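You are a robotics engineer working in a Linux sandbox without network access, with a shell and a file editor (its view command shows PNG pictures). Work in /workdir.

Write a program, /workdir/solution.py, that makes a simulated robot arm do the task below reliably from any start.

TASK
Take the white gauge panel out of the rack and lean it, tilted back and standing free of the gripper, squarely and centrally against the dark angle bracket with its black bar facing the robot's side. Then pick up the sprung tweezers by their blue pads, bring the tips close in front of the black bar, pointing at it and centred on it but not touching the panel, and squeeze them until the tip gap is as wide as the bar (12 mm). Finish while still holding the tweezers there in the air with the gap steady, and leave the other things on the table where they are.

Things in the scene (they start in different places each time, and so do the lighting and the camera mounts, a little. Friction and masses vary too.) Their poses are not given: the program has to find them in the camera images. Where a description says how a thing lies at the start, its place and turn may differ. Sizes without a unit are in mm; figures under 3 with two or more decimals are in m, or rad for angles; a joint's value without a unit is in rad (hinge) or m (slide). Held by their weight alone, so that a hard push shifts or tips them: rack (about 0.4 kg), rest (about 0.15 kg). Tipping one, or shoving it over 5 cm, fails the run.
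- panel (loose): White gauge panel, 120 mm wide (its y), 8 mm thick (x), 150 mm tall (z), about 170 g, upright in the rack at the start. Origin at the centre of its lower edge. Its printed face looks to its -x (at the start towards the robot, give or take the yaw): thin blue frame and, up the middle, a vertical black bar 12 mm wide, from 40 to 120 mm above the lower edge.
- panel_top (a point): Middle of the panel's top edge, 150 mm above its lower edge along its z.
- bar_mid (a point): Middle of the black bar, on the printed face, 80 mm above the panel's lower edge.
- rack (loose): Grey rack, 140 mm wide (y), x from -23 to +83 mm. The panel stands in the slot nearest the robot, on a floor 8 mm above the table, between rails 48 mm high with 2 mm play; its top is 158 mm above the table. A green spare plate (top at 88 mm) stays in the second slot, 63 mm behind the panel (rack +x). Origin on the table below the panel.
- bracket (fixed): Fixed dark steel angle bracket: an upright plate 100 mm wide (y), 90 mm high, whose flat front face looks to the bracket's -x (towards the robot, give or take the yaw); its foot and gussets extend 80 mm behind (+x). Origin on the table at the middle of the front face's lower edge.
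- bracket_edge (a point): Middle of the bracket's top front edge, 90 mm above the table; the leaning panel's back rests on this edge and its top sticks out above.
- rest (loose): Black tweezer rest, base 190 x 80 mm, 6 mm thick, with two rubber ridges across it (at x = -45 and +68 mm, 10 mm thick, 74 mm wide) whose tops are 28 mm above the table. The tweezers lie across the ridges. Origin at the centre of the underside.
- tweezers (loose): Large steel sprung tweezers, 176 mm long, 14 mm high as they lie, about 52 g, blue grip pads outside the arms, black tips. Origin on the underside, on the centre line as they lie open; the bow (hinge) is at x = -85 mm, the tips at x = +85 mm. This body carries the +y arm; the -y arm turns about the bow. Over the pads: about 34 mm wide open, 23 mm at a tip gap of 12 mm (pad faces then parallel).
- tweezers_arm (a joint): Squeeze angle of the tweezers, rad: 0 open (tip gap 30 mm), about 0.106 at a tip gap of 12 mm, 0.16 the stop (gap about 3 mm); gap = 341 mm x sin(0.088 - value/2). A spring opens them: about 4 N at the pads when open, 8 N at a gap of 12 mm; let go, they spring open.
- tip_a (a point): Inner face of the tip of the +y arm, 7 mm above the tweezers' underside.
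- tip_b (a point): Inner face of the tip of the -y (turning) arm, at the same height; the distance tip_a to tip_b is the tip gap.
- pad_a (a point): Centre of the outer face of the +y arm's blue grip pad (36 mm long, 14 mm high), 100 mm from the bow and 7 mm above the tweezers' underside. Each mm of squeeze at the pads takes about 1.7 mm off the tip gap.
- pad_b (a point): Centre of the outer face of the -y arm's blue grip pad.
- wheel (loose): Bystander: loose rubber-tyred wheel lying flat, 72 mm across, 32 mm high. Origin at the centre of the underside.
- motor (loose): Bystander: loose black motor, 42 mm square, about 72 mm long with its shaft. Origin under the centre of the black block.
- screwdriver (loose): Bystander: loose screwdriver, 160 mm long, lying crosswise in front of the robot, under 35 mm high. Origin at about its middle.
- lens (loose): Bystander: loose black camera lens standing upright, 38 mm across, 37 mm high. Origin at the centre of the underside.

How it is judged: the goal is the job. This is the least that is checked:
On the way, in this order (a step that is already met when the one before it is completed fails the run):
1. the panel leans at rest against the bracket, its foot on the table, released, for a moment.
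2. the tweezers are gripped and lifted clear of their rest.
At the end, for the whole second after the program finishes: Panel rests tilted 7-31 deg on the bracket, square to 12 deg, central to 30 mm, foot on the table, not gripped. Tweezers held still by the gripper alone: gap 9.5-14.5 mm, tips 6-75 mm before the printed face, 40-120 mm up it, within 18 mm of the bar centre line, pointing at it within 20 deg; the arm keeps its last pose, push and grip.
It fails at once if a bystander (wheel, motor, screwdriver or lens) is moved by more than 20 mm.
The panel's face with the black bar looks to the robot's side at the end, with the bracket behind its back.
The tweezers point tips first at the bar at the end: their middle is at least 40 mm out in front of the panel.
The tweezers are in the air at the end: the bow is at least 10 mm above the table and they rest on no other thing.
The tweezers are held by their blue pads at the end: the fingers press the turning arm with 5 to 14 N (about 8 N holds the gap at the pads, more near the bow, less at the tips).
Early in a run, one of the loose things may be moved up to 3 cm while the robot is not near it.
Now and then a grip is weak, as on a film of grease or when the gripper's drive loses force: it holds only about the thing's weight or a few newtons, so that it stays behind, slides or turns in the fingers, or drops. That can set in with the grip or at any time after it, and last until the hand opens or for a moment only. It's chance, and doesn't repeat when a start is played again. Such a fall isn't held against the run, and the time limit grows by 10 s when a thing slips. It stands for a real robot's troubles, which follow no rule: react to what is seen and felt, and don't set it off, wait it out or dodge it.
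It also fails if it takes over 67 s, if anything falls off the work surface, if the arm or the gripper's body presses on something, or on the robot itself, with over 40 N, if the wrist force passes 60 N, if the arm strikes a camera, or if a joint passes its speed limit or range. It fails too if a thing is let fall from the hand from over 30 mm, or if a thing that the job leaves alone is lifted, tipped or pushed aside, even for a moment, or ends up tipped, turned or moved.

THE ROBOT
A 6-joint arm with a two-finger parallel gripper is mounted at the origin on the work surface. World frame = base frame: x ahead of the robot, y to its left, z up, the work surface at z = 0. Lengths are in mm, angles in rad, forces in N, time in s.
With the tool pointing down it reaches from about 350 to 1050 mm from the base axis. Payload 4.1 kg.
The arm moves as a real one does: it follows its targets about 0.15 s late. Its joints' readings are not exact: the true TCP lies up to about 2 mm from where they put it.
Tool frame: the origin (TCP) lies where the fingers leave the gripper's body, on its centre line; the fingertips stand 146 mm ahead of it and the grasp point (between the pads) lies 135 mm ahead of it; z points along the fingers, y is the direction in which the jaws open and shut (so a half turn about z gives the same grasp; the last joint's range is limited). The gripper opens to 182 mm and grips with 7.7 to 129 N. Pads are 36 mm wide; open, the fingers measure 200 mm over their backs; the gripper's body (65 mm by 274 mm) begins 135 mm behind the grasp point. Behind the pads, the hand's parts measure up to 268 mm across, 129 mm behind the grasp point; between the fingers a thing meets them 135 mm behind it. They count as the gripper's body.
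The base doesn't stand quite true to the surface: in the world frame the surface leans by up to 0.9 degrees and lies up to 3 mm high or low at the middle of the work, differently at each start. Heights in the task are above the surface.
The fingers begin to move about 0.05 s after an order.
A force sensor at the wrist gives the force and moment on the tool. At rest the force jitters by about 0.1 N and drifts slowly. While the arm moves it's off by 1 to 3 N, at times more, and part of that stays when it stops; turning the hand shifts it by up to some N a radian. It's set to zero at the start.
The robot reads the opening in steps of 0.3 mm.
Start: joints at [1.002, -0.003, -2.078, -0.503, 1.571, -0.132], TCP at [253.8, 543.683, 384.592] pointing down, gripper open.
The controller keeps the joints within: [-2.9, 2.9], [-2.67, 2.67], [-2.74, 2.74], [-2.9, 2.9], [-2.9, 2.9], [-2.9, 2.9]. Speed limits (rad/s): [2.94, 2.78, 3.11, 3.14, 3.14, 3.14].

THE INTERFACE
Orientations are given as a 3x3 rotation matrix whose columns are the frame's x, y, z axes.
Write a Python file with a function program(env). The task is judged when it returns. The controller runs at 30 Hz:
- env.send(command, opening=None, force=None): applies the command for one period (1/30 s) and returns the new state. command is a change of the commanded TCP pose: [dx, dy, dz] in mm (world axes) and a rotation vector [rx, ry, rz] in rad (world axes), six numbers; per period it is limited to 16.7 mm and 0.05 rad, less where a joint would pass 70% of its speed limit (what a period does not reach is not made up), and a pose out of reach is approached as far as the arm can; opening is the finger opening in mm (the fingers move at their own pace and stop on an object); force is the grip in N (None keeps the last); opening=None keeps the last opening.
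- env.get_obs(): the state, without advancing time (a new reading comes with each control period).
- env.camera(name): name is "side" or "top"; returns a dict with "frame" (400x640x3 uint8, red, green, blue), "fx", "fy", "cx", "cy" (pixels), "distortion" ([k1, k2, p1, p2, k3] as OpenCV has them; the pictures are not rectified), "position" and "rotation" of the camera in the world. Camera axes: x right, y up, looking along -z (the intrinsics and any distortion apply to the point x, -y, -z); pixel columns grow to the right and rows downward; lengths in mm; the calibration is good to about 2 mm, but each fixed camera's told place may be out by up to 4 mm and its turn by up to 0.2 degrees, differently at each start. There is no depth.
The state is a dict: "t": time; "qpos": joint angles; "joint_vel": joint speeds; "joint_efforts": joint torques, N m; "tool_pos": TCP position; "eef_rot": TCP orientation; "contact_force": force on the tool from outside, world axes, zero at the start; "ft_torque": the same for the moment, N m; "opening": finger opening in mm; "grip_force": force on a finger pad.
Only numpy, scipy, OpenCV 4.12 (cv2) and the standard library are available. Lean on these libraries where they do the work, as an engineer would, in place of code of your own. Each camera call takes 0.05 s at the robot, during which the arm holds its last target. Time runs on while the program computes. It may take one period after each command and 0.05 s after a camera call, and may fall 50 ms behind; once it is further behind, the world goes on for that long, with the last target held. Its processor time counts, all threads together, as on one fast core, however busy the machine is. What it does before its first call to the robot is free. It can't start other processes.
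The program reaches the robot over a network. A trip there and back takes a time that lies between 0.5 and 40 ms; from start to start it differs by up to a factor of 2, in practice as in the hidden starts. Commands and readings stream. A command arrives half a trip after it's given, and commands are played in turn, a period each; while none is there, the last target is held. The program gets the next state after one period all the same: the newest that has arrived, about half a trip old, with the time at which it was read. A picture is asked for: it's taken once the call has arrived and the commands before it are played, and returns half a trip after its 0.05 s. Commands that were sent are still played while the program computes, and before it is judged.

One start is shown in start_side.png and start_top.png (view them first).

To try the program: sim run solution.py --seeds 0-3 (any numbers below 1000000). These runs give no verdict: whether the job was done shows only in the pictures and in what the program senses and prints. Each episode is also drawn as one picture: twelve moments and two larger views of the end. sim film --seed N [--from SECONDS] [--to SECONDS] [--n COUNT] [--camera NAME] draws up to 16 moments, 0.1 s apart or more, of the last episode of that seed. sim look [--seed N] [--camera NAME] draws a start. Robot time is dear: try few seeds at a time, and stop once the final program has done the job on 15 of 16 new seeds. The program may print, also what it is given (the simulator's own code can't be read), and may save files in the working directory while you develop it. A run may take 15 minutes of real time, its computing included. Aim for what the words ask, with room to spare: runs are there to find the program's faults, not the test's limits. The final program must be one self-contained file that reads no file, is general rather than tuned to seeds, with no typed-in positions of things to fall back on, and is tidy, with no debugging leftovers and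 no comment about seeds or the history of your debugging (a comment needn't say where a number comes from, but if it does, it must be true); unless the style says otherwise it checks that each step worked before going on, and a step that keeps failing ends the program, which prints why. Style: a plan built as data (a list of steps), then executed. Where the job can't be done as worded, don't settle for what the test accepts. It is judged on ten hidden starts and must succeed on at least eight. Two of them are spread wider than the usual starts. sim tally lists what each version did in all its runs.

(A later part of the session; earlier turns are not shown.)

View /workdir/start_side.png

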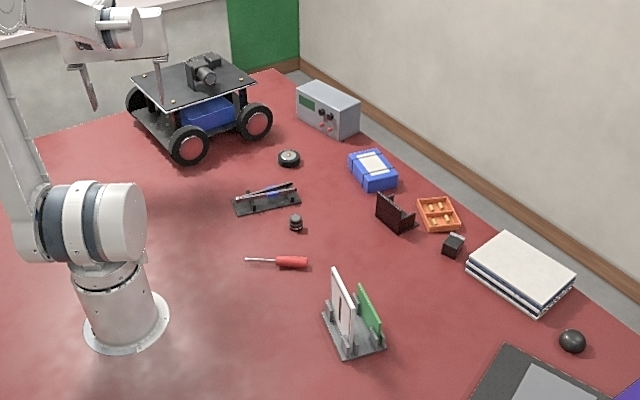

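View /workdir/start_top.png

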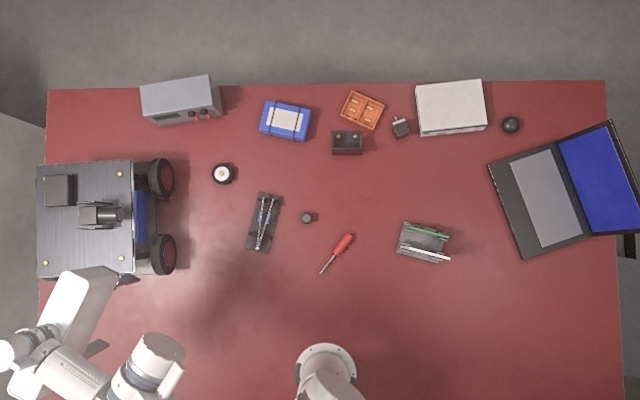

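```bash
cd /workdir && cat -n solution.py | sed -n 1,460p
```

```bash
cd /workdir && cat -n solution.py | sed -n 461,900p; cat an3.py ed.py lg.py dbg.py rec.py
```

```text
     1	"""Lean the gauge panel on the bracket, then hold the squeezed tweezers in front of its bar.
     2	
     3	The job is the list PLAN at the end of the file. Each step checks its own result and raises
     4	StepFailed if it did not work; the executor then goes back to the step that PLAN names for it.
     5	Things are found by fitting the outlines of box models to the pictures. Units: mm, rad, N, s.
     6	"""
     7	import itertools
     8	from collections import Counter, deque, namedtuple
     9	
    10	import cv2
    11	import numpy as np
    12	from scipy.optimize import minimize
    13	from scipy.spatial.transform import Rotation
    14	
    15	cv2.setNumThreads(1)
    16	
    17	PERIOD = 1 / 30
    18	GRASP_OFFSET = 135.0          # TCP to grasp point
    19	FINGERTIP = 11.0              # grasp point to fingertips
    20	TRAVEL_HEIGHT = 215.0         # of the grasp point with an empty hand
    21	ATTEMPTS = 3                  # failures of one step that end the program
    22	
    23	BRACKET_HEIGHT = 90.0
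    24	SPARE_PLATE_TOP = 88.0
    25	RIDGE_TOP = 28.0
    26	
    27	LEAN = np.radians(16)         # tilt of the panel where its foot has room
    28	STEEPEST_LEAN = np.radians(10)
    29	GENTLE_FORCE = 10.0
    30	PANEL_FORCE = 30.0
    31	FIRST_LIFT = 25.0             # leaves the panel's foot between the rack's rails
    32	
    33	TWEEZER_FORCE = 20.0          # an upper limit: the opening sets the squeeze
    34	PADS_CARRIED = 25.0           # width over the blue pads on the way
    35	PADS_SQUEEZED = 23.0          # and at a tip gap of 12 mm
    36	TWEEZER_HEIGHT = 150.0        # of the grasp point on the way
    37	OVERHANG = 62.0               # see dodge_bulky_things
    38	MAX_TURN = np.radians(10)     # of the tweezers in the fingers
    39	STAND_OFF = 25.0              # tips to printed face
    40	
    41	
    42	class StepFailed(Exception):
    43	    pass
    44	
    45	
    46	class Slipped(StepFailed):
    47	    """The held thing slid, turned or fell, or the grip went weak."""
    48	
    49	
    50	def require(condition, reason, failure=StepFailed):
    51	    if not condition:
    52	        raise failure(reason)
    53	
    54	
    55	# ---------------------------------------------------------------- geometry
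    56	
    57	def turn(rx=0.0, ry=0.0, rz=0.0):
    58	    """Rotation about x, then y, then z (fixed axes)."""
    59	    return Rotation.from_euler("xyz", [rx, ry, rz]).as_matrix()
    60	
    61	
    62	def wrap(angle):
    63	    return (angle + np.pi) % (2 * np.pi) - np.pi
    64	
    65	
    66	class Pose:
    67	    def __init__(self, p=(0, 0, 0), R=np.eye(3)):
    68	        self.p, self.R = np.array(p, float), R
    69	
    70	    def __mul__(self, other):
    71	        return Pose(self.at(other.p), self.R @ other.R)
    72	
    73	    def inverse(self):
    74	        return Pose(-self.p @ self.R, self.R.T)
    75	
    76	    def at(self, local):
    77	        return self.p + np.asarray(local, float) @ self.R.T
    78	
    79	    def local(self, world):
    80	        return (np.asarray(world, float) - self.p) @ self.R
    81	
    82	    def shifted(self, offset):
    83	        return Pose(self.p + offset, self.R)
    84	
    85	    def raised(self, dz):
    86	        return self.shifted((0, 0, dz))
    87	
    88	    def at_height(self, z):
    89	        return self.raised(z - self.p[2])
    90	
    91	    @property
    92	    def yaw(self):
    93	        return np.arctan2(-self.R[0, 1], self.R[1, 1])
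    94	
    95	    @property
    96	    def tilt(self):
    97	        return np.arctan2(-self.R[2, 0], self.R[2, 2])
    98	
    99	
   100	def box(x, y, z, frame=Pose()):
   101	    lo, hi = np.sort(np.array([x, y, z], float)).T
   102	    return frame * Pose((lo + hi) / 2), (hi - lo) / 2
   103	
   104	
   105	def placed(boxes, pose):
   106	    return [(pose * frame, half) for frame, half in boxes]
   107	
   108	
   109	def straight(a, b, u):
   110	    return a + u * (b - a)
   111	
   112	
   113	def around_base(a, b, u):
   114	    a, b = (np.array([np.hypot(p[0], p[1]), np.arctan2(p[1], p[0]), p[2]]) for p in (a, b))
   115	    radius, azimuth, z = straight(a, b, u)
   116	    return radius * np.cos(azimuth), radius * np.sin(azimuth), z
   117	
   118	
   119	def sight_line_hits(points, eye, boxes):
   120	    """Whether a box lies on each point's line of sight: (in front of the point, anywhere)."""
   121	    front, anywhere = np.zeros((2, len(points)), bool)
   122	    for frame, half in boxes:
   123	        origin = frame.local(points)
   124	        t = (np.array([-half, half])[:, None] - origin) / (frame.local(eye) - origin + 1e-9)
   125	        near, far = t.min(0).max(1), t.max(0).min(1)
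   126	        anywhere |= far > near
   127	        front |= (far > near) & (far > 1e-3)
   128	    return front, anywhere
   129	
   130	
   131	# ---------------------------------------------------------------- vision
   132	
   133	class Model:
   134	    """A thing as parts (cue, weight, boxes); a part's cue rises inwards across its outline."""
   135	
   136	    def __init__(self, *parts):
   137	        self.parts = parts
   138	        self.boxes = [b for _, _, boxes in parts for b in boxes]
   139	        self.edges = [self._edge_samples(boxes) for _, _, boxes in parts]
   140	
   141	    @staticmethod
   142	    def _edge_samples(boxes, spacing=5.0):
   143	        rows = []
   144	        for frame, half in boxes:
   145	            for axis, u, v in itertools.product(range(3), (-1, 1), (-1, 1)):
   146	                n = int(2 * half[axis] / spacing)
   147	                unit = np.roll(np.c_[(2 * np.arange(n) + 1) / max(n, 1) - 1, [u] * n, [v] * n], axis, 1)
   148	                rows.append(np.c_[frame.at(unit * half), np.tile(frame.R[:, axis], (n, 1))])
   149	        return np.vstack(rows)
   150	
   151	    def outline(self, view, pose, occluders=()):
   152	        """Yields the visible outline of each part: (cue, points, inward image normals, weights)."""
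   153	        eye = pose.local(view.eye)
   154	        solids = self.boxes + placed(occluders, pose.inverse())
   155	        for (cue, weight, boxes), edges in zip(self.parts, self.edges):
   156	            points, along = edges[:, :3], edges[:, 3:]
   157	            across = np.cross(along, eye - points)
   158	            length = np.linalg.norm(across, axis=1) + 1e-9
   159	            across /= length[:, None]
   160	            plus, minus = (sight_line_hits(points + s * across, eye, boxes)[1] for s in (0.1, -0.1))
   161	            inward = across * np.where(plus, 1, -1)[:, None]
   162	            keep = (plus != minus) & ~sight_line_hits(points - 0.1 * inward, eye, solids)[0]
   163	            if keep.any():
   164	                points, inward = points[keep], inward[keep]
   165	                normals = view.project(pose.at(points + inward)) - view.project(pose.at(points))
   166	                normals /= np.linalg.norm(normals, axis=1, keepdims=True)
   167	                yield cue, points, normals, weight * length[keep] / np.linalg.norm(eye)
   168	
   169	
   170	class View:
   171	    """A camera's picture with its calibration and colour cues."""
   172	
   173	    def __init__(self, shots, backgrounds=()):
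   174	        shot = shots[0]
   175	        self.rgb = np.mean([s["frame"] for s in shots], axis=0, dtype=np.float32)
   176	        self.eye = np.array(shot["position"], float)
   177	        self.R = np.array(shot["rotation"]) * [1, -1, -1]
   178	        self.K = np.array([[shot["fx"], 0, shot["cx"]], [0, shot["fy"], shot["cy"]], [0, 0, 1]])
   179	        self.distortion = np.array(shot["distortion"], float)
   180	        r, g, b = cv2.split(self.rgb)
   181	        total = r + g + b + 30
   182	        self.cues = {
   183	            "bright": np.log(np.minimum(g, b) + 30),
   184	            "dark": -np.log(r + 30),
   185	            "grey": 4 * (g - r) / total,
   186	            "green": 8 * np.minimum(g - b, g - 0.9 * r).clip(0) / total,
   187	            "blue": 6 * (b - g).clip(0) / total,
   188	            "brass": cv2.morphologyEx(12 * (np.minimum(r, g) - b).clip(0) / total,
   189	                                      cv2.MORPH_TOPHAT, np.ones((11, 11))),
   190	        }
   191	        if backgrounds:
   192	            self.cues["new"] = np.min([self._change_from(view) for view in backgrounds], axis=0)
   193	        self._gradients = {}
   194	
   195	    def _change_from(self, view):
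   196	        ratio = np.log((self.rgb + 30) / (view.rgb + 30))
   197	        ratio -= np.median(ratio[::8, ::8], (0, 1))
   198	        hue = ratio[..., 1:].mean(2) - ratio[..., 0]
   199	        return np.hypot(np.linalg.norm(ratio, axis=2), 3 * hue)
   200	
   201	    def project(self, points):
   202	        c = (points - self.eye) @ self.R
   203	        u = c[..., :2] / c[..., 2:]
   204	        r2 = (u * u).sum(-1, keepdims=True)
   205	        k1, k2, _, _, k3 = self.distortion
   206	        return u * (1 + r2 * (k1 + r2 * (k2 + r2 * k3))) * self.K.diagonal()[:2] + self.K[:2, 2]
   207	
   208	    def on_plane(self, pixels, z):
   209	        u = cv2.undistortPoints(np.array(pixels, float).reshape(-1, 1, 2), self.K, self.distortion)[:, 0]
   210	        rays = np.c_[u, np.ones(len(u))] @ self.R.T
   211	        return self.eye + rays * (z - self.eye[2]) / rays[:, 2:]
   212	
   213	    def sample(self, image, points):
   214	        pixels = self.project(points).astype(np.float32).reshape(-1, points.shape[-2], 2)
   215	        return cv2.remap(np.float32(image), pixels, None, cv2.INTER_LINEAR).reshape(points.shape[:-1])
   216	
   217	    def contrast(self, cue, pixels, normals):
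   218	        """How clearly the cue rises along the normals at the pixels, from -1 to 1."""
   219	        if cue not in self._gradients:
   220	            self._gradients[cue] = cv2.merge([cv2.Scharr(self.cues[cue], -1, *d, scale=1 / 32)
   221	                                              for d in ((1, 0), (0, 1))])
   222	        g = cv2.remap(self._gradients[cue], pixels.astype(np.float32), None, cv2.INTER_CUBIC)
   223	        rise = g[..., 0] * normals[:, 0] + g[..., 1] * normals[:, 1]
   224	        return rise / (abs(rise) + 0.15)
   225	
   226	    def blobs(self, cue, levels, z, length, width, merge=1):
   227	        """Yields (centre, heading) of the patches of a cue with the given size ranges at height z."""
   228	        for level in levels:
   229	            strength = self.cues[cue] - level
   230	            mask = cv2.dilate(np.uint8(strength > 0), np.ones((merge, merge), np.uint8))
   231	            _, labels, stats, _ = cv2.connectedComponentsWithStats(mask)
   232	            for i in np.flatnonzero((stats[:, 4] >= 4) & (stats[:, 4] < length[1] * width[1])):
   233	                x, y, w, h, _ = stats[i]
   234	                window = np.s_[y:y + h, x:x + w]
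   235	                rows, cols = np.nonzero((labels[window] == i) & (strength[window] > 0))
   236	                if len(rows) < 4:
   237	                    continue
   238	                points = self.on_plane(np.c_[cols + x, rows + y], z)
   239	                variances, axes = np.linalg.eigh(np.cov(points[:, :2].T))
   240	                short, long = np.sqrt(12 * abs(variances))
   241	                if length[0] <= long <= length[1] and width[0] <= short <= width[1]:
   242	                    yield points.mean(0), np.arctan2(axes[1, 1], axes[0, 1])
   243	
   244	    def small_things(self):
   245	        """Mask of what differs in colour from the table around it."""
   246	        redness, red = -self.cues["grey"], self.rgb[..., 0]
   247	        ratio = redness / (cv2.medianBlur(np.uint8(np.clip(150 * redness, 15, 255)), 61) / 150)
   248	        return (ratio < 0.7) | ((ratio > 1.25) & (red > 1.08 * cv2.medianBlur(np.uint8(red), 61)))
   249	
   250	    def bulky_things(self):
   251	        """Mask of the wide patches that do not have the table's colour."""
   252	        red = self.rgb[..., 0]
   253	        mask = np.uint8((self.cues["grey"] > -0.13) | (red < 0.55 * np.median(red)))
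   254	        mask = cv2.morphologyEx(mask, cv2.MORPH_CLOSE, np.ones((5, 5)))
   255	        return cv2.morphologyEx(mask, cv2.MORPH_OPEN, np.ones((39, 39)))
   256	
   257	
   258	Fit = namedtuple("Fit", "score pose")
   259	
   260	
   261	def fit(views, model, place, span, occluders=(), cells=7):
   262	    """The pose place(d), for |d| up to about span, whose outline matches the views best."""
   263	    span, axes = np.array(span, float), np.eye(len(span))
   264	
   265	    def cost_around(centre):
   266	        pose = place(centre * span)
   267	        nudged = [place((centre + 0.1 * axis) * span) for axis in axes]
   268	        terms = []
   269	        for view in views:
   270	            for cue, points, normals, weights in model.outline(view, pose, occluders):
   271	                pixels = view.project(pose.at(points))
   272	                slope = np.array([10 * (view.project(p.at(points)) - pixels).ravel() for p in nudged])
   273	                terms.append((view, cue, pixels, slope, normals, weights))
   274	        total = sum(term[-1].sum() for term in terms) + 1e-9
   275	        return lambda steps: -sum(
   276	            (view.contrast(cue, pixels + (steps @ slope).reshape(len(steps), -1, 2), normals) @ weights
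   277	             for view, cue, pixels, slope, normals, weights in terms), np.zeros(len(steps))) / total
   278	
   279	    zero = np.zeros(len(span))
   280	    grid = np.array(list(itertools.product(np.linspace(-1, 1, cells), repeat=len(span))))
   281	    coarse = grid[cost_around(zero)(grid).argmin()]
   282	    cost = cost_around(coarse)
   283	    fine = minimize(lambda step: cost(step[None])[0], zero, method="Nelder-Mead",
   284	                    options=dict(initial_simplex=np.vstack([zero, axes / cells]), xatol=0.01, fatol=1e-3))
   285	    return Fit(-fine.fun, place((coarse + fine.x) * span))
   286	
   287	
   288	def best(fits):
   289	    return max(fits, key=lambda f: f.score, default=Fit(0.0, None))
   290	
   291	
   292	def sliding(pose):
   293	    """Poses shifted by (dx, dy) and turned by dyaw on the table."""
   294	    return lambda d: Pose(pose.p + [d[0], d[1], 0], turn(rz=d[2]) @ pose.R)
   295	
   296	
   297	# ---------------------------------------------------------------- the things
   298	
   299	SIDES = (-1, 1)
   300	ON_RACK_FLOOR = Pose((0, 0, 8))
   301	PANEL_BODY = [box((-4, 4), (-60, 60), (0, 149.9))]
   302	PANEL_TOP = [box((-4, 4), (-60, 60), (149.9, 150))]
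   303	PANEL_BAR = [box((-4.2, -4.1), (-6, 6), (40, 120))]
   304	PANEL_FRAME = [box((-4.2, -4.1), (49.5 * s, 52.5 * s), (9, 141)) for s in SIDES] + [
   305	    box((-4.2, -4.1), (-51, 51), (z - 1.5, z + 1.5)) for z in (9, 141)]
   306	SPARE_PLATE = [box((60, 66), (-58, 58), (8, SPARE_PLATE_TOP))]
   307	RACK_BODY = [box((-23, 83), (-70, 70), (0, 8))] + [
   308	    box((x - 11, x + 11), (35 * s, 66 * s), (8, 48)) for x in (0, 63) for s in SIDES]
   309	BRACKET_BODY = [box((0, 6), (-50, 50), (0, BRACKET_HEIGHT)), box((6, 80), (-50, 50), (0, 6))] + [
   310	    box((6, 58), (43 * s, 48 * s), (6, 52)) for s in SIDES]
   311	BRACKET_GREY = BRACKET_BODY[1:] + [   # without the front face, which mirrors the table
   312	    box((0, 6), (-50, 50), (89.9, BRACKET_HEIGHT)), box((6, 12), (-48, 48), (6, 89))]
   313	BOLTS = [box((56.4, 66.6), (22.9 * s, 33.1 * s), (6, 10)) for s in SIDES]
   314	REST_BODY = [box((-95, 95), (-40, 40), (0, 6))] + [
   315	    box((x - 5, x + 5), (-37, 37), (6, RIDGE_TOP)) for x in (-45, 68)]
   316	PADS = Pose((15, 0, 7))       # in the tweezers' frame
   317	TIPS = Pose((85, 0, 7))
   318	BOW_TO_PADS = 100.0
   319	
   320	
   321	def tweezer_arms(length, thickness, height, half_angle=0.088):
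   322	    """The same box on both arms, measured from the bow."""
   323	    return [box(length, np.multiply(thickness, s), height, Pose((-85, 0, 0), turn(rz=s * half_angle)))
   324	            for s in SIDES]
   325	
   326	
   327	def gripper_boxes(opening):
   328	    """The gripper about its grasp point."""
   329	    return [box((-34, 34), (-137, 137), (-260, -128))] + [
   330	        box((-21, 21), (s * opening / 2, s * (opening / 2 + 12)), (-135, 14)) for s in SIDES]
   331	
   332	
   333	PANEL = Model(("grey", 1, PANEL_BODY), ("bright", 2, PANEL_TOP), ("dark", 2, PANEL_BAR), ("dark", 0.6, PANEL_FRAME))
   334	RACK = Model(("grey", 1, RACK_BODY + SPARE_PLATE), ("green", 2, SPARE_PLATE))
   335	BRACKET_FROM_SIDE = Model(("dark", 1, BRACKET_BODY), ("bright", 1, BOLTS))
   336	BRACKET_FROM_TOP = Model(("grey", 1, BRACKET_GREY), ("bright", 3, BOLTS))
   337	REST = Model(("dark", 1, REST_BODY), ("grey", 1, REST_BODY))
   338	BOW = [box((-91, -80), (-4, 4), (13.9, 14))]
   339	TWEEZERS = Model(("blue", 3, tweezer_arms((82, 118), (3, 8.2), (0, 14))),
   340	                 ("bright", 1, tweezer_arms((5, 157), (0, 3), (13.9, 14)) + BOW))
   341	HELD_TWEEZERS = Model(("new", 1, tweezer_arms((-5, 170), (0, 2), (2, 12), 0.035)),
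   342	                      ("dark", 1, tweezer_arms((152, 170), (0, 2.1), (1.9, 12.1), 0.035)),
   343	                      ("bright", 1, BOW))
   344	
   345	DOWN = np.diag([1.0, -1.0, -1.0])
   346	HALF_TURN = Pose(R=turn(rz=np.pi))
   347	PANEL_GRASP = Pose((0, 0, 122), turn(rz=np.pi / 2) @ DOWN)   # hand in the panel's frame
   348	TWEEZER_GRASP = PADS * Pose((0, 0, -2), DOWN)                # hand in the tweezers' frame
   349	
   350	
   351	def leaning(bracket, tilt, shift=0.0, yaw=0.0):
   352	    """The panel with its heel on the table and its back on the bracket's edge."""
   353	    edge = bracket * Pose((-50 * abs(np.sin(yaw)), shift, 0), turn(rz=yaw))
   354	    return edge * Pose((-BRACKET_HEIGHT * np.tan(tilt), 0, 0), turn(ry=tilt)) * Pose((-4, 0, 0))
   355	
   356	
   357	def edge_gap(panel, bracket):
   358	    """From the panel's back to the bracket's edge."""
   359	    return panel.local(bracket.at((0, 0, BRACKET_HEIGHT)))[0] - 4
   360	
   361	
   362	def choose_lean(top, bracket):
   363	    """The (tilt, sideways shift) nearest to the ideal that keeps the foot clear of other things."""
   364	    ground = np.stack(np.meshgrid(np.arange(-70, -12.0), np.arange(-110, 110.0), 8.0), -1)[:, :, 0]
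   365	    things = ground[top.sample(top.small_things(), bracket.at(ground)) > 0.5]
   366	
   367	    def cost(tilt, shift):
   368	        toe = leaning(Pose(), tilt).at((-4, 0, 0))[0]
   369	        room = np.hypot((toe - things[:, 0]).clip(0), (abs(things[:, 1] - shift) - 60).clip(0)).min(initial=10)
   370	        overlap = (things[abs(things[:, 1] - shift) < 60, 0] - toe).max(initial=0)
   371	        return 4 * (overlap - min(room, 9)) + np.degrees(LEAN - tilt) + 0.7 * abs(shift)
   372	
   373	    return min(itertools.product(np.linspace(STEEPEST_LEAN, LEAN, 7), np.arange(-20, 21, 4)), key=lambda c: cost(*c))
   374	
   375	
   376	def dodge_bulky_things(top, hand):
   377	    """(Sidestep, roll) of the hand along and about its axes that keep its long body off a tall thing.
   378	
   379	    Seen from above, the low parts of such a thing stick out well beyond its top, so the body may
   380	    overlap its patch by OVERHANG. A sidestep comes first: it leaves the pads flat in the fingers.
   381	    """
   382	    reach = np.arange(138.0)
   383	    body = np.array([[[(x, s * y, -160) for y in reach] for x in (-33, 0, 33)] for s in SIDES])
   384	    overlap = (top.sample(top.bulky_things(), hand.at(body)) > 0.5).sum(2).max(1)
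   385	    need = np.subtract(*(overlap - OVERHANG).clip(0))
   386	    return np.clip(need, -18, 18), np.sign(need) * np.clip((abs(need) - 28) / GRASP_OFFSET, 0, 0.22)
   387	
   388	
   389	def floor_under(points, rest):
   390	    """Height of the table, or of the tweezer rest on it, below the points."""
   391	    height = np.zeros(len(points))
   392	    for frame, half in placed(REST_BODY, rest):
   393	        inside = (abs(frame.local(points)[:, :2]) < half[:2]).all(1)
   394	        height[inside] = np.maximum(height[inside], frame.p[2] + half[2])
   395	    return height
   396	
   397	
   398	def settled(tweezers, rest):
   399	    """The tweezers at the height and pitch at which the rest and the table carry them."""
   400	    level = Pose(tweezers.p, turn(rz=tweezers.yaw))
   401	    x = np.linspace(-90, 85, 71)
   402	    floor = floor_under(level.at(np.outer(x, (1, 0, 0))), rest)
   403	    height, pitch = min(((floor + x * np.tan(a)).max(), a) for a in np.radians(np.arange(-25, 26)))
   404	    return level.at_height(height) * Pose(R=turn(ry=pitch))
   405	
   406	
   407	def see_bracket(top, side):
   408	    """The bracket as each camera places it, or None.
   409	
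   410	    It is sought at pairs of brass bolts and then, as one bolt may lie in deep shade, at single ones.
   411	    """
   412	    ring = 14 * np.array([(np.cos(a), np.sin(a), 0) for a in np.arange(8) * np.pi / 4])
   413	    bolts = []
   414	    for centre, _ in top.blobs("brass", (0.12, 0.2), 10, (0, 30), (0, 30)):
   415	        light = top.sample(top.cues["bright"], np.vstack([centre, centre + ring]))
   416	        if light[0] > np.median(light[1:]) + 0.2 and all(np.linalg.norm(centre - b) > 4 for b in bolts):
   417	            bolts.append(centre)
   418	    pairs = [(a, 1, np.arctan2(b[0] - a[0], a[1] - b[1])) for a, b in itertools.permutations(bolts, 2)
   419	             if 48 < np.linalg.norm(a - b) < 64 and a[1] - b[1] > 35]
   420	    singles = itertools.product(bolts, SIDES, np.linspace(-0.45, 0.45, 7))
   421	    for leads, least_score in ((pairs, 0.7), (singles, 0.6)):
   422	        guesses = [Pose(bolt * [1, 1, 0], turn(rz=yaw)) * Pose((-61.5, -28 * s, 0)) for bolt, s, yaw in leads]
   423	        fits = [fit([top], BRACKET_FROM_TOP, sliding(g), (5, 7, 0.08), cells=5) for g in guesses]
   424	        both = [(f, fit([side], BRACKET_FROM_SIDE, sliding(f.pose), (18, 18, 0.03), cells=9))
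   425	                for f in sorted(fits, key=lambda f: -f.score)[:8] if f.score > 0.2]
   426	        for above, aside in sorted(both, key=lambda pair: -pair[0].score - pair[1].score):
   427	            if above.score + aside.score > least_score:
   428	                return above.pose, aside.pose
   429	    return None
   430	
   431	
   432	def see_rack(top):
   433	    guesses = [Pose(centre * [1, 1, 0], turn(rz=heading % np.pi - np.pi / 2)) * Pose((-63, 0, 0))
   434	               for centre, heading in top.blobs("green", (0.18, 0.28, 0.4), 75, (70, 150), (0, 35))]
   435	    return best(fit([top], RACK, sliding(g), (12, 16, 0.08), placed(PANEL_BODY, g * ON_RACK_FLOOR))
   436	                for g in guesses)
   437	
   438	
   439	def see_leaning_panel(views, bracket):
   440	    rough = best(fit(views, PANEL, lambda d: leaning(bracket, tilt + d[0], shift + d[1], d[2]), (0.12, 15, 0.12))
   441	                 for tilt in np.radians((13, 27)) for shift in (-28, 0, 28))
   442	    middle = Pose((0, 0, 75))
   443	    return fit(views, PANEL, lambda d: rough.pose * middle * Pose(d[:3], turn(0, *d[3:])) * middle.inverse(),
   444	               (3, 3, 3, 0.04, 0.02), cells=3)
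   445	
   446	
   447	def see_tweezers(top):
   448	    rough = best(
   449	        fit([top], TWEEZERS, sliding(Pose(centre, turn(rz=yaw)) * PADS.inverse()), (6, 8, 0.13), cells=5)
   450	        for centre, _ in top.blobs("blue", (0.12, 0.2), RIDGE_TOP + 7, (30, 70), (22, 52), merge=5)
   451	        for yaw in np.radians(np.arange(0, 360, 18)))
   452	    return rough if rough.pose is None else fit([top], TWEEZERS, sliding(rough.pose), (8, 3, 0.04))
   453	
   454	
   455	def see_rest(top, guess):
   456	    return best(fit([top], REST, sliding(Pose((*guess.p[:2], 0), turn(rz=guess.yaw + yaw))), (36, 36, 0.08), cells=11)
   457	                for yaw in (-0.16, 0, 0.16))
   458	
   459	
   460	def see_tweezer_turn(side, hand, grasp):
```

```text
   461	    """How far the held tweezers have turned in the fingers, tips down positive: (score, angle).
   462	
   463	    Bare steel shows poorly, so a turned pose has to match clearly better than a straight one.
   464	    """
   465	    pads = hand * grasp.inverse() * PADS
   466	    fits = [fit([side], HELD_TWEEZERS,
   467	                lambda d: pads * Pose((d[0], 0, d[1]), turn(ry=angle + d[2])) * PADS.inverse(),
   468	                (10, 12, 0.13), placed(gripper_boxes(PADS_SQUEEZED), hand))
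   469	            for angle in np.radians(np.arange(-112, 49, 16))]
   470	    turns = [(found.score, (pads.inverse() * found.pose).tilt) for found in fits]
   471	    return max(turns, key=lambda t: t[0] * (1.25 if abs(t[1]) < MAX_TURN else 1))
   472	
   473	
   474	# ---------------------------------------------------------------- the robot
   475	
   476	class Robot:
   477	    """Moves the hand: the tool frame carried forward to the grasp point."""
   478	
   479	    def __init__(self, env):
   480	        self.env = env
   481	        self.state = env.get_obs()
   482	        self.target = self.hand
   483	        self.recent = deque(maxlen=14)   # the latest commanded positions
   484	        self.watch = None     # a check that runs after every period
   485	
   486	    @property
   487	    def hand(self):
   488	        return Pose(self.state["tool_pos"], np.array(self.state["eef_rot"])) * Pose((0, 0, GRASP_OFFSET))
   489	
   490	    @property
   491	    def opening(self):
   492	        return self.state["opening"]
   493	
   494	    @property
   495	    def force(self):
   496	        return np.array(self.state["contact_force"])
   497	
   498	    @property
   499	    def grip(self):
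   500	        return self.state["grip_force"]
   501	
   502	    def tick(self, pose=None, opening=None, force=None):
   503	        pose = pose or self.target
   504	        tcp = (0, 0, -GRASP_OFFSET)
   505	        spin = Rotation.from_matrix(pose.R @ self.target.R.T).as_rotvec()
   506	        self.state = self.env.send(np.r_[pose.at(tcp) - self.target.at(tcp), spin], opening=opening, force=force)
   507	        self.target = pose
   508	        self.recent.append(pose.p)
   509	        if self.watch:
   510	            self.watch()
   511	
   512	    def wait(self, seconds):
   513	        """Holds still, and returns the wrist force at the end."""
   514	        forces = []
   515	        for _ in range(round(seconds / PERIOD)):
   516	            self.tick()
   517	            forces.append(self.force)
   518	        return np.mean(forces[-4:], axis=0)
   519	
   520	    def wrist_angle(self, hand):
   521	        """Roughly the last joint's angle at a pose of the hand."""
   522	        return wrap(np.arctan2(hand.p[1], hand.p[0]) - np.arctan2(hand.R[1, 0], hand.R[0, 0]) - 0.15)
   523	
   524	    def move(self, goal, speed=450.0, limit=20.0, line=straight):
   525	        """A smooth move that backs off if it meets a force over the limit."""
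   526	        start, before = self.target, self.force
   527	        spin = Rotation.from_matrix(goal.R @ start.R.T).as_rotvec()
   528	        if spin[2] * (self.wrist_angle(goal) - self.wrist_angle(start)) > 3:
   529	            spin *= 1 - 2 * np.pi / np.linalg.norm(spin)   # the short way leaves the last joint's range
   530	        steps = np.diff([line(start.p, goal.p, u) for u in np.linspace(0, 1, 11)], axis=0)
   531	        length = 10 * np.linalg.norm(steps, axis=1).max() + GRASP_OFFSET * np.linalg.norm(spin[:2])
   532	        seconds = max(np.pi / 2 * max(length / speed, np.linalg.norm(spin) / 1.4), np.sqrt(length / 300), 0.1)
   533	        count = int(np.ceil(seconds / PERIOD))
   534	        path = [start]
   535	        for u in (1 - np.cos(np.linspace(0, np.pi, count + 1)[1:])) / 2:
   536	            path.append(Pose(line(start.p, goal.p, u), Rotation.from_rotvec(u * spin).as_matrix() @ start.R))
   537	            self.tick(path[-1])
   538	            if np.linalg.norm(np.array(self.recent) - self.hand.p, axis=1).min() > 35:
   539	                self.wait(0.6)
   540	                self.target = self.hand
   541	                raise StepFailed("the arm cannot follow the path")
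   542	            if min(np.linalg.norm(self.force - before), np.linalg.norm(self.force)) > limit:
   543	                for pose in path[:-14:-2]:
   544	                    self.tick(pose)
   545	                raise StepFailed("the hand ran into something")
   546	
   547	    def travel(self, goal):
   548	        """Takes the empty hand over the things on the table to a pose above them."""
   549	        if self.target.p[2] < TRAVEL_HEIGHT:
   550	            self.move(self.target.at_height(TRAVEL_HEIGHT))
   551	        self.move(goal, line=around_base)
   552	        for _ in range(20):
   553	            if np.linalg.norm(self.hand.p - goal.p) < 5:
   554	                return
   555	            self.tick()
   556	        self.target = self.hand
   557	        raise StepFailed("the arm stopped short of its goal")
   558	
   559	    def creep(self, direction, distance, speed, stop):
   560	        """Moves slowly until stop() holds, and returns where the hand was then (None if never)."""
   561	        step = np.array(direction, float) * speed * PERIOD
   562	        for _ in range(int(distance / (speed * PERIOD))):
   563	            if stop():
   564	                stopped = self.hand
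   565	                self.tick(self.target.shifted(-5 * step))   # take back the arm's lag
   566	                return stopped
   567	            self.tick(self.target.shifted(step))
   568	        return None
   569	
   570	    def lower_until_contact(self, *legs):
   571	        """Creeps down the legs (distance, speed) until something pushes up, and says whether it did."""
   572	        hanging = self.wait(0.3)[2]
   573	        return any(self.creep((0, 0, -1), distance, speed, lambda: self.force[2] - hanging > 2.5)
   574	                   for distance, speed in legs)
   575	
   576	    def fingers(self, opening, speed, force=None):
   577	        count = int(abs(opening - self.opening) / (speed * PERIOD)) + 1
   578	        for width in np.linspace(self.opening, opening, count + 1)[1:]:
   579	            self.tick(opening=width, force=force)
   580	
   581	    def look(self, camera, backgrounds=()):
   582	        return View([self.env.camera(camera) for _ in range(2)], backgrounds)
   583	
   584	
   585	# ---------------------------------------------------------------- the steps
   586	
   587	class Job:
   588	    """The steps, and what they have found out so far."""
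   589	
   590	    def __init__(self, env):
   591	        self.robot = Robot(env)
   592	        self.viewpoint = Pose(self.robot.hand.p, DOWN)   # clear of both cameras' view of the work
   593	        self.side_error = np.zeros(3)   # where the side camera sees the bracket, less where the top one does
   594	        self.top = self.side = None   # the latest views with the arm out of the way
   595	        self.bracket = self.rack = self.panel = self.rest = self.tweezers = None
   596	        self.panel_seen = None        # the panel before the grip, as the side camera alone places it
   597	        self.panel_leans = False
   598	        self.lean = None              # the chosen (tilt, shift)
   599	        self.grasp = None             # the hand in the frame of the thing it holds
   600	        self.pickup = None            # the hand where it closed on that thing
   601	        self.backgrounds = []         # side views with the tweezers elsewhere, to show them up in the hand
   602	        self.pad_allowance = 0.0      # extra opening while a rolled hand holds the pads by their edges
   603	
   604	    def look_from_viewpoint(self):
   605	        robot = self.robot
   606	        if np.linalg.norm(robot.target.p - self.viewpoint.p) > 1:
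   607	            robot.travel(self.viewpoint)
   608	        self.side, self.top = self.look_side(), robot.look("top")
   609	
   610	    def look_side(self, backgrounds=()):
   611	        """A side view, shifted to agree with the top camera at the bracket."""
   612	        view = self.robot.look("side", backgrounds)
   613	        view.eye -= self.side_error
   614	        return view
   615	
   616	    def easier_grasp(self, grasp, *poses):
   617	        """The grasp or its half turn, whichever keeps the last joint further from its limits."""
   618	        return min(grasp, grasp * HALF_TURN, key=lambda g: max(abs(self.robot.wrist_angle(p * g)) for p in poses))
   619	
   620	    # ------------------------------------------------------------ the panel
   621	
   622	    def panel_not_leaning(self):
   623	        return not self.panel_leans
   624	
   625	    def hand_not_free(self):
   626	        return self.pickup is not None
   627	
   628	    def keep_panel(self):
   629	        require(self.robot.opening > 5, "the panel slipped out of the fingers", Slipped)
   630	
   631	    def leans_well(self, panel):
   632	        seen = self.bracket.inverse() * panel
   633	        return (8 < np.degrees(seen.tilt) < 25 and abs(np.degrees(seen.yaw)) < 6
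   634	                and abs(seen.p[1] - self.lean[1]) < 10 and abs(edge_gap(panel, self.bracket)) < 9)
   635	
   636	    def find_bracket(self):
   637	        self.look_from_viewpoint()
   638	        found = see_bracket(self.top, self.side)
   639	        require(found, "the bracket is not to be seen")
   640	        self.bracket, from_side = found
   641	        self.side_error = from_side.p - self.bracket.p
   642	
   643	    def put_panel_back(self):
   644	        robot = self.robot
   645	        robot.wait(0.2)
   646	        if robot.opening > 5:
   647	            robot.lower_until_contact((robot.target.p[2] - self.pickup.p[2] + 3, 15))
   648	        else:
   649	            robot.move(robot.target.raised(30))
   650	        self.release_panel()
   651	
   652	    def find_panel(self):
   653	        """Finds the panel in the rack or, after a slip, on the bracket."""
   654	        self.look_from_viewpoint()
   655	        rack = see_rack(self.top)
   656	        require(rack.score > 0.15, "the rack is not to be seen")
   657	        self.rack = rack.pose
   658	        rails = placed(RACK_BODY, self.rack)
   659	        racked = fit([self.top], PANEL, sliding(self.rack * ON_RACK_FLOOR), (8, 16, 0.04), rails, cells=9)
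   660	        racked_side = fit([self.side], PANEL, sliding(racked.pose), (14, 14, 0.03), rails, cells=9)
   661	        found = see_leaning_panel([self.top, self.side], self.bracket)
   662	        if min(racked.score, racked_side.score) > max(found.score, 0.26):
   663	            self.panel, self.panel_seen = racked.pose, racked_side
   664	            self.lean = choose_lean(self.top, self.bracket)
   665	            return
   666	        require(self.lean and found.score > 0.28, "the panel stands neither in the rack nor on the bracket")
   667	        self.panel, self.panel_leans = found.pose, self.leans_well(found.pose)
   668	        self.panel_seen = fit([self.side], PANEL, sliding(found.pose), (6, 6, 0.03))
   669	
   670	    def panel_shift(self, lift):
   671	        """How far the side camera sees the panel from where it should be after the lift."""
   672	        expected = self.panel_seen.pose.raised(lift)
   673	        hiding = placed(RACK_BODY, self.rack) + placed(gripper_boxes(self.robot.opening), self.robot.target)
   674	        now = fit([self.look_side()], PANEL, lambda d: expected * Pose((d[0], 0, d[1])), (8, 10), hiding, cells=9)
   675	        return np.linalg.norm(now.pose.p - expected.p) if now.score > 0.65 * self.panel_seen.score else np.inf
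   676	
   677	    def reach_over_panel(self):
   678	        above_edge = BRACKET_HEIGHT / np.cos(self.panel.tilt) + FINGERTIP + 15   # matters on the bracket
   679	        grasp = PANEL_GRASP.at_height(max(PANEL_GRASP.p[2], above_edge))
   680	        self.grasp = self.easier_grasp(grasp, self.panel, self.bracket)
   681	        self.robot.tick(opening=50)
   682	        self.robot.travel((self.panel * self.grasp).at_height(TRAVEL_HEIGHT))
   683	        require(self.panel_shift(0) < 5, "the panel has moved")
   684	
   685	    def grip_panel(self):
   686	        robot = self.robot
   687	        goal, normal = self.panel * self.grasp, self.panel.R[:, 0]
   688	        self.pickup = goal
   689	        robot.move(goal * Pose((0, 0, -55)))
   690	        robot.move(goal * Pose((0, 0, 6)), 130, limit=8)
   691	        robot.move(goal, 30)      # the joints' slack is now taken up in the direction of the lift
   692	        robot.fingers(28, 100, force=GENTLE_FORCE)
   693	        free = robot.wait(0.3)
   694	        for width in np.arange(28, 4, -1.0):
   695	            robot.tick(opening=width)
   696	            push = (robot.force - free) @ normal
   697	            if abs(push) > 1.2 and robot.opening > 10:   # one finger is early: give way to spare the rack
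   698	                robot.move(robot.target.shifted(np.sign(push) * normal * (robot.opening - 6) / 2), 30)
   699	                robot.wait(0.3)
   700	        robot.tick(opening=0, force=PANEL_FORCE)
   701	        robot.wait(0.2)
   702	        require(6 < robot.opening < 11, "the fingers did not close on the panel")
   703	
   704	    def lift_panel(self):
   705	        robot = self.robot
   706	        robot.watch = self.keep_panel
   707	        robot.move(robot.target.raised(FIRST_LIFT), 60)
   708	        robot.wait(0.2)
   709	        require(self.panel_shift(FIRST_LIFT) < 9, "the panel did not rise with the hand", Slipped)
   710	        require(robot.grip > 0.6 * PANEL_FORCE, "the grip on the panel went weak", Slipped)
   711	        robot.move(robot.target.raised(25), 90)
   712	
   713	    def panel_over_its_place(self):
   714	        """The panel a little steeper than it will lean, its foot high enough to clear the bystanders."""
   715	        tilt, shift = self.lean
   716	        steeper = Pose(R=turn(ry=-np.radians(3.5)))
   717	        return (leaning(self.bracket, tilt, shift) * steeper).raised(50)
   718	
   719	    def carry_panel(self):
   720	        robot = self.robot
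   721	        robot.watch = self.keep_panel
   722	        goal = (self.panel_over_its_place() * self.grasp).shifted(-5 * self.bracket.R[:, 0])
   723	        height = self.grasp.p[2] + BRACKET_HEIGHT + 20
   724	        robot.move(robot.target.at_height(height))
   725	        robot.move(goal.at_height(height))
   726	        robot.move(goal)
   727	
   728	    def feel_for_bracket(self):
   729	        """Touches the bracket's edge with the panel's back, which takes the camera's error out of the tilt."""
   730	        robot = self.robot
   731	        robot.watch = self.keep_panel
   732	        ahead, sideways, _ = self.bracket.R.T
   733	        robot.wait(0.3)
   734	        free = np.array(robot.state["ft_torque"])
   735	        touch = robot.creep(ahead, 40, 18, lambda: (robot.state["ft_torque"] - free) @ sideways > 0.45)
   736	        require(touch, "the panel did not meet the bracket")
   737	        gap = edge_gap(touch * self.grasp.inverse(), self.bracket)
   738	        require(abs(gap) < 16, "the panel met something other than the bracket")
   739	        robot.move((self.panel_over_its_place() * self.grasp).shifted(-gap * ahead), 80)
   740	
   741	    def set_panel_down(self):
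   742	        robot = self.robot
   743	        robot.watch = self.keep_panel
   744	        require(robot.lower_until_contact((38, 22), (26, 11)), "the panel's foot did not meet the table")
   745	        robot.wait(0.15)
   746	
   747	    def release_panel(self):
   748	        robot = self.robot
   749	        if robot.opening < 30:
   750	            robot.fingers(30, 35)
   751	        robot.fingers(64, 80)
   752	        robot.move(robot.target * Pose((0, 0, -60)), 200)
   753	        self.pickup = None
   754	
   755	    def check_lean(self):
   756	        self.look_from_viewpoint()
   757	        found = see_leaning_panel([self.top, self.side], self.bracket)
   758	        require(found.score > 0.28 and self.leans_well(found.pose), "the panel does not lean as it should")
   759	        self.panel, self.panel_leans = found.pose, True
   760	
   761	    # ------------------------------------------------------------ the tweezers
   762	
   763	    @property
   764	    def pad_width(self):
   765	        return self.robot.opening - self.pad_allowance
   766	
   767	    def keep_tweezers(self):
   768	        require(self.robot.grip > 2, "the tweezers slipped out of the fingers", Slipped)
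   769	        require(self.pad_width < PADS_CARRIED + 2.5, "the tweezers push the fingers open", Slipped)
   770	
   771	    def carry_tweezers_to(self, hand):
   772	        """Moves to above a pose, passing in front of the panel."""
   773	        robot = self.robot
   774	        if robot.target.p[2] < TWEEZER_HEIGHT - 1:
   775	            robot.move(robot.target.at_height(TWEEZER_HEIGHT), 200)
   776	        here, there = self.bracket.local([robot.target.p, hand.at_height(TWEEZER_HEIGHT).p])
   777	        far, near = (here, there) if here[0] > there[0] else (there, here)
   778	        if far[0] > near[0] + 10:
   779	            robot.move(Pose(self.bracket.at((near[0], far[1], far[2])), robot.target.R))
   780	        robot.move(hand.at_height(TWEEZER_HEIGHT), 350)
   781	
   782	    def put_tweezers_back(self):
   783	        """Lays them where they lay; if they hang bow down, along an arc about the bow."""
   784	        robot = self.robot
   785	        if robot.grip > 2 and np.linalg.norm(robot.target.p - self.pickup.p) > 3:
   786	            robot.wait(0.25)
   787	            _, angle = see_tweezer_turn(self.look_side(self.backgrounds), robot.hand, self.grasp)
   788	            droop = np.clip(-angle, 0, np.pi / 2)
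   789	            below_bow = min(self.tweezers.p[2], 20.0)
   790	            arc = [self.pickup.shifted(self.tweezers.R @ (BOW_TO_PADS * (np.cos(a) - 1), 0,
   791	                                                          max(BOW_TO_PADS * np.sin(a) - below_bow, 0) + 3))
   792	                   for a in np.linspace(droop, 0, 2 + int(droop / 0.4))]
   793	            self.carry_tweezers_to(arc[0])
   794	            robot.move(arc[0].raised(12), 150)
   795	            for pose in arc:
   796	                robot.move(pose, 100, limit=12)
   797	            robot.wait(0.2)
   798	        robot.fingers(50, 40)
   799	        self.pickup = None
   800	
   801	    def find_tweezers(self):
   802	        self.look_from_viewpoint()
   803	        self.backgrounds = [self.side]
   804	        found = see_tweezers(self.top)
   805	        require(found.score > 0.24, "the tweezers are not to be seen")
   806	        rest = see_rest(self.top, self.rest or found.pose)
   807	        require(rest.score > 0.17, "the tweezer rest is not to be seen")
   808	        self.rest = rest.pose
   809	        seen, eye = found.pose, self.top.eye
   810	        slide = (settled(seen, self.rest).p[2] - seen.p[2]) / (seen.p[2] - eye[2])   # along the line of sight
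   811	        guess = settled(seen.shifted(slide * (seen.p - eye)), self.rest)
   812	        self.tweezers = fit([self.top], TWEEZERS, sliding(guess), (4, 3, 0.03), cells=5).pose
   813	
   814	    def grip_tweezers(self):
   815	        robot = self.robot
   816	        self.grasp = self.easier_grasp(TWEEZER_GRASP, self.tweezers, self.bracket)
   817	        goal = self.tweezers * self.grasp
   818	        sidestep, roll = dodge_bulky_things(self.top, goal)
   819	        goal = (goal * Pose((0, sidestep, 0), turn(rx=roll))).raised(20 * abs(roll))
   820	        self.pad_allowance = 14 * abs(np.sin(roll)) - PADS_SQUEEZED * (1 - np.cos(roll))
   821	        fingertips = goal.at([(x, s * y, FINGERTIP) for x in (-18, 0, 18) for y in (12, 22, 32) for s in SIDES])
   822	        floor = floor_under(fingertips, self.rest)
   823	        headroom = (fingertips[:, 2] - floor).min()
   824	        robot.tick(opening=52 + 2 * abs(sidestep), force=TWEEZER_FORCE)
   825	        robot.travel(goal.at_height(TRAVEL_HEIGHT))
   826	        self.pickup = goal
   827	        robot.move(goal.raised(35))
   828	        if headroom > 8:
   829	            robot.move(goal, 50, limit=6)
   830	        else:                     # they lie low: feel for the surface and grip just above it
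   831	            robot.move(goal.raised(10 - headroom), 50, limit=6)
   832	            require(robot.lower_until_contact((20, 3)), "the fingertips did not meet the table")
   833	            robot.move(robot.target.raised(3))
   834	            self.grasp = self.grasp.raised(3 - headroom)
   835	        self.pickup = robot.target
   836	        robot.fingers(PADS_CARRIED + self.pad_allowance, 25)
   837	        robot.wait(0.3)
   838	        self.keep_tweezers()
   839	
   840	    def lift_tweezers(self):
   841	        self.robot.watch = self.keep_tweezers
   842	        self.robot.move(self.robot.target.at_height(TWEEZER_HEIGHT), 200)
   843	        self.backgrounds.append(self.look_side())
   844	
   845	    def aimed_hand(self):
   846	        """The hand with the tips before the middle of the bar, or higher if the spare plate is below it."""
   847	        bar = Pose(self.panel.at((-4, 0, 80)), turn(ry=min(self.panel.tilt, LEAN), rz=self.panel.yaw))
   848	        hand = bar * Pose((-STAND_OFF, 0, 0)) * TIPS.inverse() * self.grasp
   849	        plate = self.rack.at(np.linspace((63, -60, 0), (63, 60, 0), 13))
   850	        if np.linalg.norm((plate - hand.p)[:, :2], axis=1).min() < 60:
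   851	            return hand.shifted(bar.R[:, 2] * max(SPARE_PLATE_TOP + 32 - hand.p[2], 0))
   852	        return hand
   853	
   854	    def check_tweezers_straight(self):
   855	        self.robot.wait(0.25)
   856	        score, angle = see_tweezer_turn(self.look_side(self.backgrounds), self.robot.hand, self.grasp)
   857	        require(score > 0.2 and abs(angle) < MAX_TURN, "the tweezers have turned in the fingers", Slipped)
   858	
   859	    def bring_tweezers(self):
   860	        self.robot.watch = self.keep_tweezers
   861	        self.carry_tweezers_to(self.aimed_hand().shifted(-20 * self.bracket.R[:, 0]))
   862	        self.check_tweezers_straight()
   863	
   864	    def aim_tweezers(self):
   865	        self.robot.watch = self.keep_tweezers
   866	        self.robot.move(self.aimed_hand(), 120, limit=8)
   867	
   868	    def squeeze_tweezers(self):
   869	        robot = self.robot
   870	        robot.watch = self.keep_tweezers
   871	        robot.fingers(PADS_SQUEEZED + self.pad_allowance - 0.2, 8)
   872	        self.check_tweezers_straight()
   873	        robot.wait(0.15)
   874	        require(abs(self.pad_width - PADS_SQUEEZED) < 0.8 and 5.5 < robot.grip < 13,
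   875	                "the fingers do not hold the gap", Slipped)
   876	
   877	
   878	# ---------------------------------------------------------------- the plan
   879	
   880	# A step runs if its `needed` test is absent or true. When it fails the plan resumes at `on_slip`
   881	# (the held thing slipped) or `on_failure` (anything else), or else at the step itself.
   882	Step = namedtuple("Step", "action needed on_failure on_slip", defaults=(None, None, None))
   883	
   884	PLAN = [
   885	    Step(Job.find_bracket),
   886	    Step(Job.put_panel_back, Job.hand_not_free),
   887	    Step(Job.find_panel),
   888	    Step(Job.reach_over_panel, Job.panel_not_leaning, on_failure=Job.find_panel),
   889	    Step(Job.grip_panel, Job.panel_not_leaning, on_failure=Job.put_panel_back),
   890	    Step(Job.lift_panel, Job.panel_not_leaning, on_failure=Job.put_panel_back, on_slip=Job.put_panel_back),
   891	    Step(Job.carry_panel, Job.panel_not_leaning, on_slip=Job.put_panel_back),
   892	    Step(Job.feel_for_bracket, Job.panel_not_leaning, on_failure=Job.carry_panel, on_slip=Job.put_panel_back),
   893	    Step(Job.set_panel_down, Job.panel_not_leaning, on_failure=Job.release_panel, on_slip=Job.put_panel_back),
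   894	    Step(Job.release_panel, Job.panel_not_leaning),
   895	    Step(Job.check_lean, Job.panel_not_leaning, on_failure=Job.find_panel),
   896	    Step(Job.put_tweezers_back, Job.hand_not_free),
   897	    Step(Job.find_tweezers),
   898	    Step(Job.grip_tweezers, on_failure=Job.put_tweezers_back, on_slip=Job.put_tweezers_back),
   899	    Step(Job.lift_tweezers, on_slip=Job.put_tweezers_back),
   900	    Step(Job.bring_tweezers, on_slip=Job.put_tweezers_back),
from solution import *
from vis import draw
import pickle
np.set_printoptions(precision=1,suppress=True,linewidth=200)
def load(key):
    L,S=pickle.load(open('data/run_%s.pkl'%key,'rb'))
    V=[[S[i][0],S[i][1],[S[i][2],S[i+1][2]]] for i in range(0,len(S)-2,2)]
    b=see_bracket(View(V[1][2])).pose
    err=fit([View(V[0][2])], BRACKET, sliding(b), (18, 18, 0.03), cells=9).pose.p-b.p
    def v(i,e=None):
        w=View(V[i][2],[e] if e else ())
        if V[i][0]=='side': w.eye-=err
        return w
    hand=lambda i:Pose(V[i][1]['tool_pos'],V[i][1]['eef_rot'])*Pose((0,0,135))
    print(key,[(x[0],round(x[1]['t'],1)) for x in V],err)
    return v,hand
if __name__=='__main__':
  ims=[]
  v,hand=load('34374');t,s,s2=v(3),v(2),v(4);r=see_rack(t).pose;rails=placed(RACK_BODY,r)
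  p=fit([t],PANEL,sliding(r*ON_RACK_FLOOR),(8,16,.04),rails,cells=9);ps=fit([s],PANEL,sliding(p.pose),(14,14,.03),rails,cells=9)
  print(p.score,ps.score,ps.pose.p-p.pose.p)
  for w in(s,s2):
    n=fit([w],PANEL,lambda d:ps.pose*Pose((d[0],0,d[1])),(8,10),rails+placed(gripper_boxes(50),hand(4)),cells=9);print(n.score,ps.pose.local(n.pose.p))
  ims+=[draw(s,[(PANEL,ps.pose)],p.pose.at((0,0,80)),5,48),draw(s2,[(PANEL,n.pose)],p.pose.at((0,0,80)),5,48)]
  v,hand=load('51496');t=v(-1);w=see_tweezers(t);r=see_rest(t,w.pose);st=settled(w.pose,r.pose);print(w.score,r.score,r.pose.local(w.pose.p),st.p,st.tilt)
  ims.append(draw(t,[(TWEEZERS,w.pose),(REST,r.pose)],w.pose.p,6,40))
  v,hand=load('53306');s=v(-1,v(-3));h=hand(-1);print(see_tweezer_turn(s,h,TWEEZER_GRASP))
  ims.append(draw(s,[],h.p,5,48));s.rgb=np.dstack([s.cues['new']*60+30]*3);ims.append(draw(s,[],h.p,5,48)//4)
  cv2.imwrite('pics/z1.png',np.hstack(ims[:4]))
s=open('solution.py').read()
def rep(a,b):
    global s
    assert s.count(a)==1,a
    s=s.replace(a,b)
def between(a,b,new):
    global s
    i=s.index(a);j=s.index(b,i) if b else len(s)
    s=s[:i]+new+s[j:]
def save(): open('solution.py','w').write(s)
import pickle,sys,numpy as np
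np.set_printoptions(precision=2,suppress=True,linewidth=200)
L,S=pickle.load(open('data/run_%s.pkl'%sys.argv[1],'rb'))
st=int(sys.argv[4]) if len(sys.argv)>4 else 1
for o,c,w,f in L[::st]:
    if float(sys.argv[2])<=o['t']<=float(sys.argv[3]): print('%.2f'%o['t'],o['tool_pos'],'%.2f'%c[2],'F',o['contact_force'],'M',o['ft_torque'],'%.1f %.1f'%(o['opening'],o['grip_force']),w and round(w,1))
def _wrap(name,show):
    f=globals()[name]
    def g(*a):
        r=f(*a);print(name,show(r));return r
    globals()[name]=g
_wrap('dodge_bulky_things',lambda r:np.round(r,2))
_wrap('choose_lean',lambda r:(round(float(np.degrees(r[0]))),int(r[1])))
_wrap('see_tweezer_turn',lambda r:'%.2f %.1f'%(r[0],np.degrees(r[1])))
_sl=see_leaning_panel
def see_leaning_panel(v,b):
    f=_sl(v,b);r=b.inverse()*f.pose;print('lean %.2f tilt %.1f yaw %.1f y %.1f'%(f.score,np.degrees(r.tilt),np.degrees(r.yaw),r.p[1]));return f

# ---- development recorder ----
_program = program
class _Rec:
    def __init__(s, env): s.env=env; s.log=[]; s.shots=[]
    def get_obs(s): return s.env.get_obs()
    def send(s,c,opening=None,force=None):
        o=s.env.send(c,opening=opening,force=force); s.log.append((o,c,opening,force)); return o
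    def camera(s,n):
        k=s.env.camera(n); s.shots.append((n,s.env.get_obs(),k)); return k
def program(env):
    import pickle,traceback
    r=_Rec(env)
    try: _program(r)
    finally:
        for n in ('top','side'):
            try: r.camera(n)
            except Exception: pass
        key='%d'%(abs(r.shots[0][2]['position'].sum())*1000)
        pickle.dump((r.log,r.shots),open('data/run_%s.pkl'%key,'wb')); print('log',key)
```

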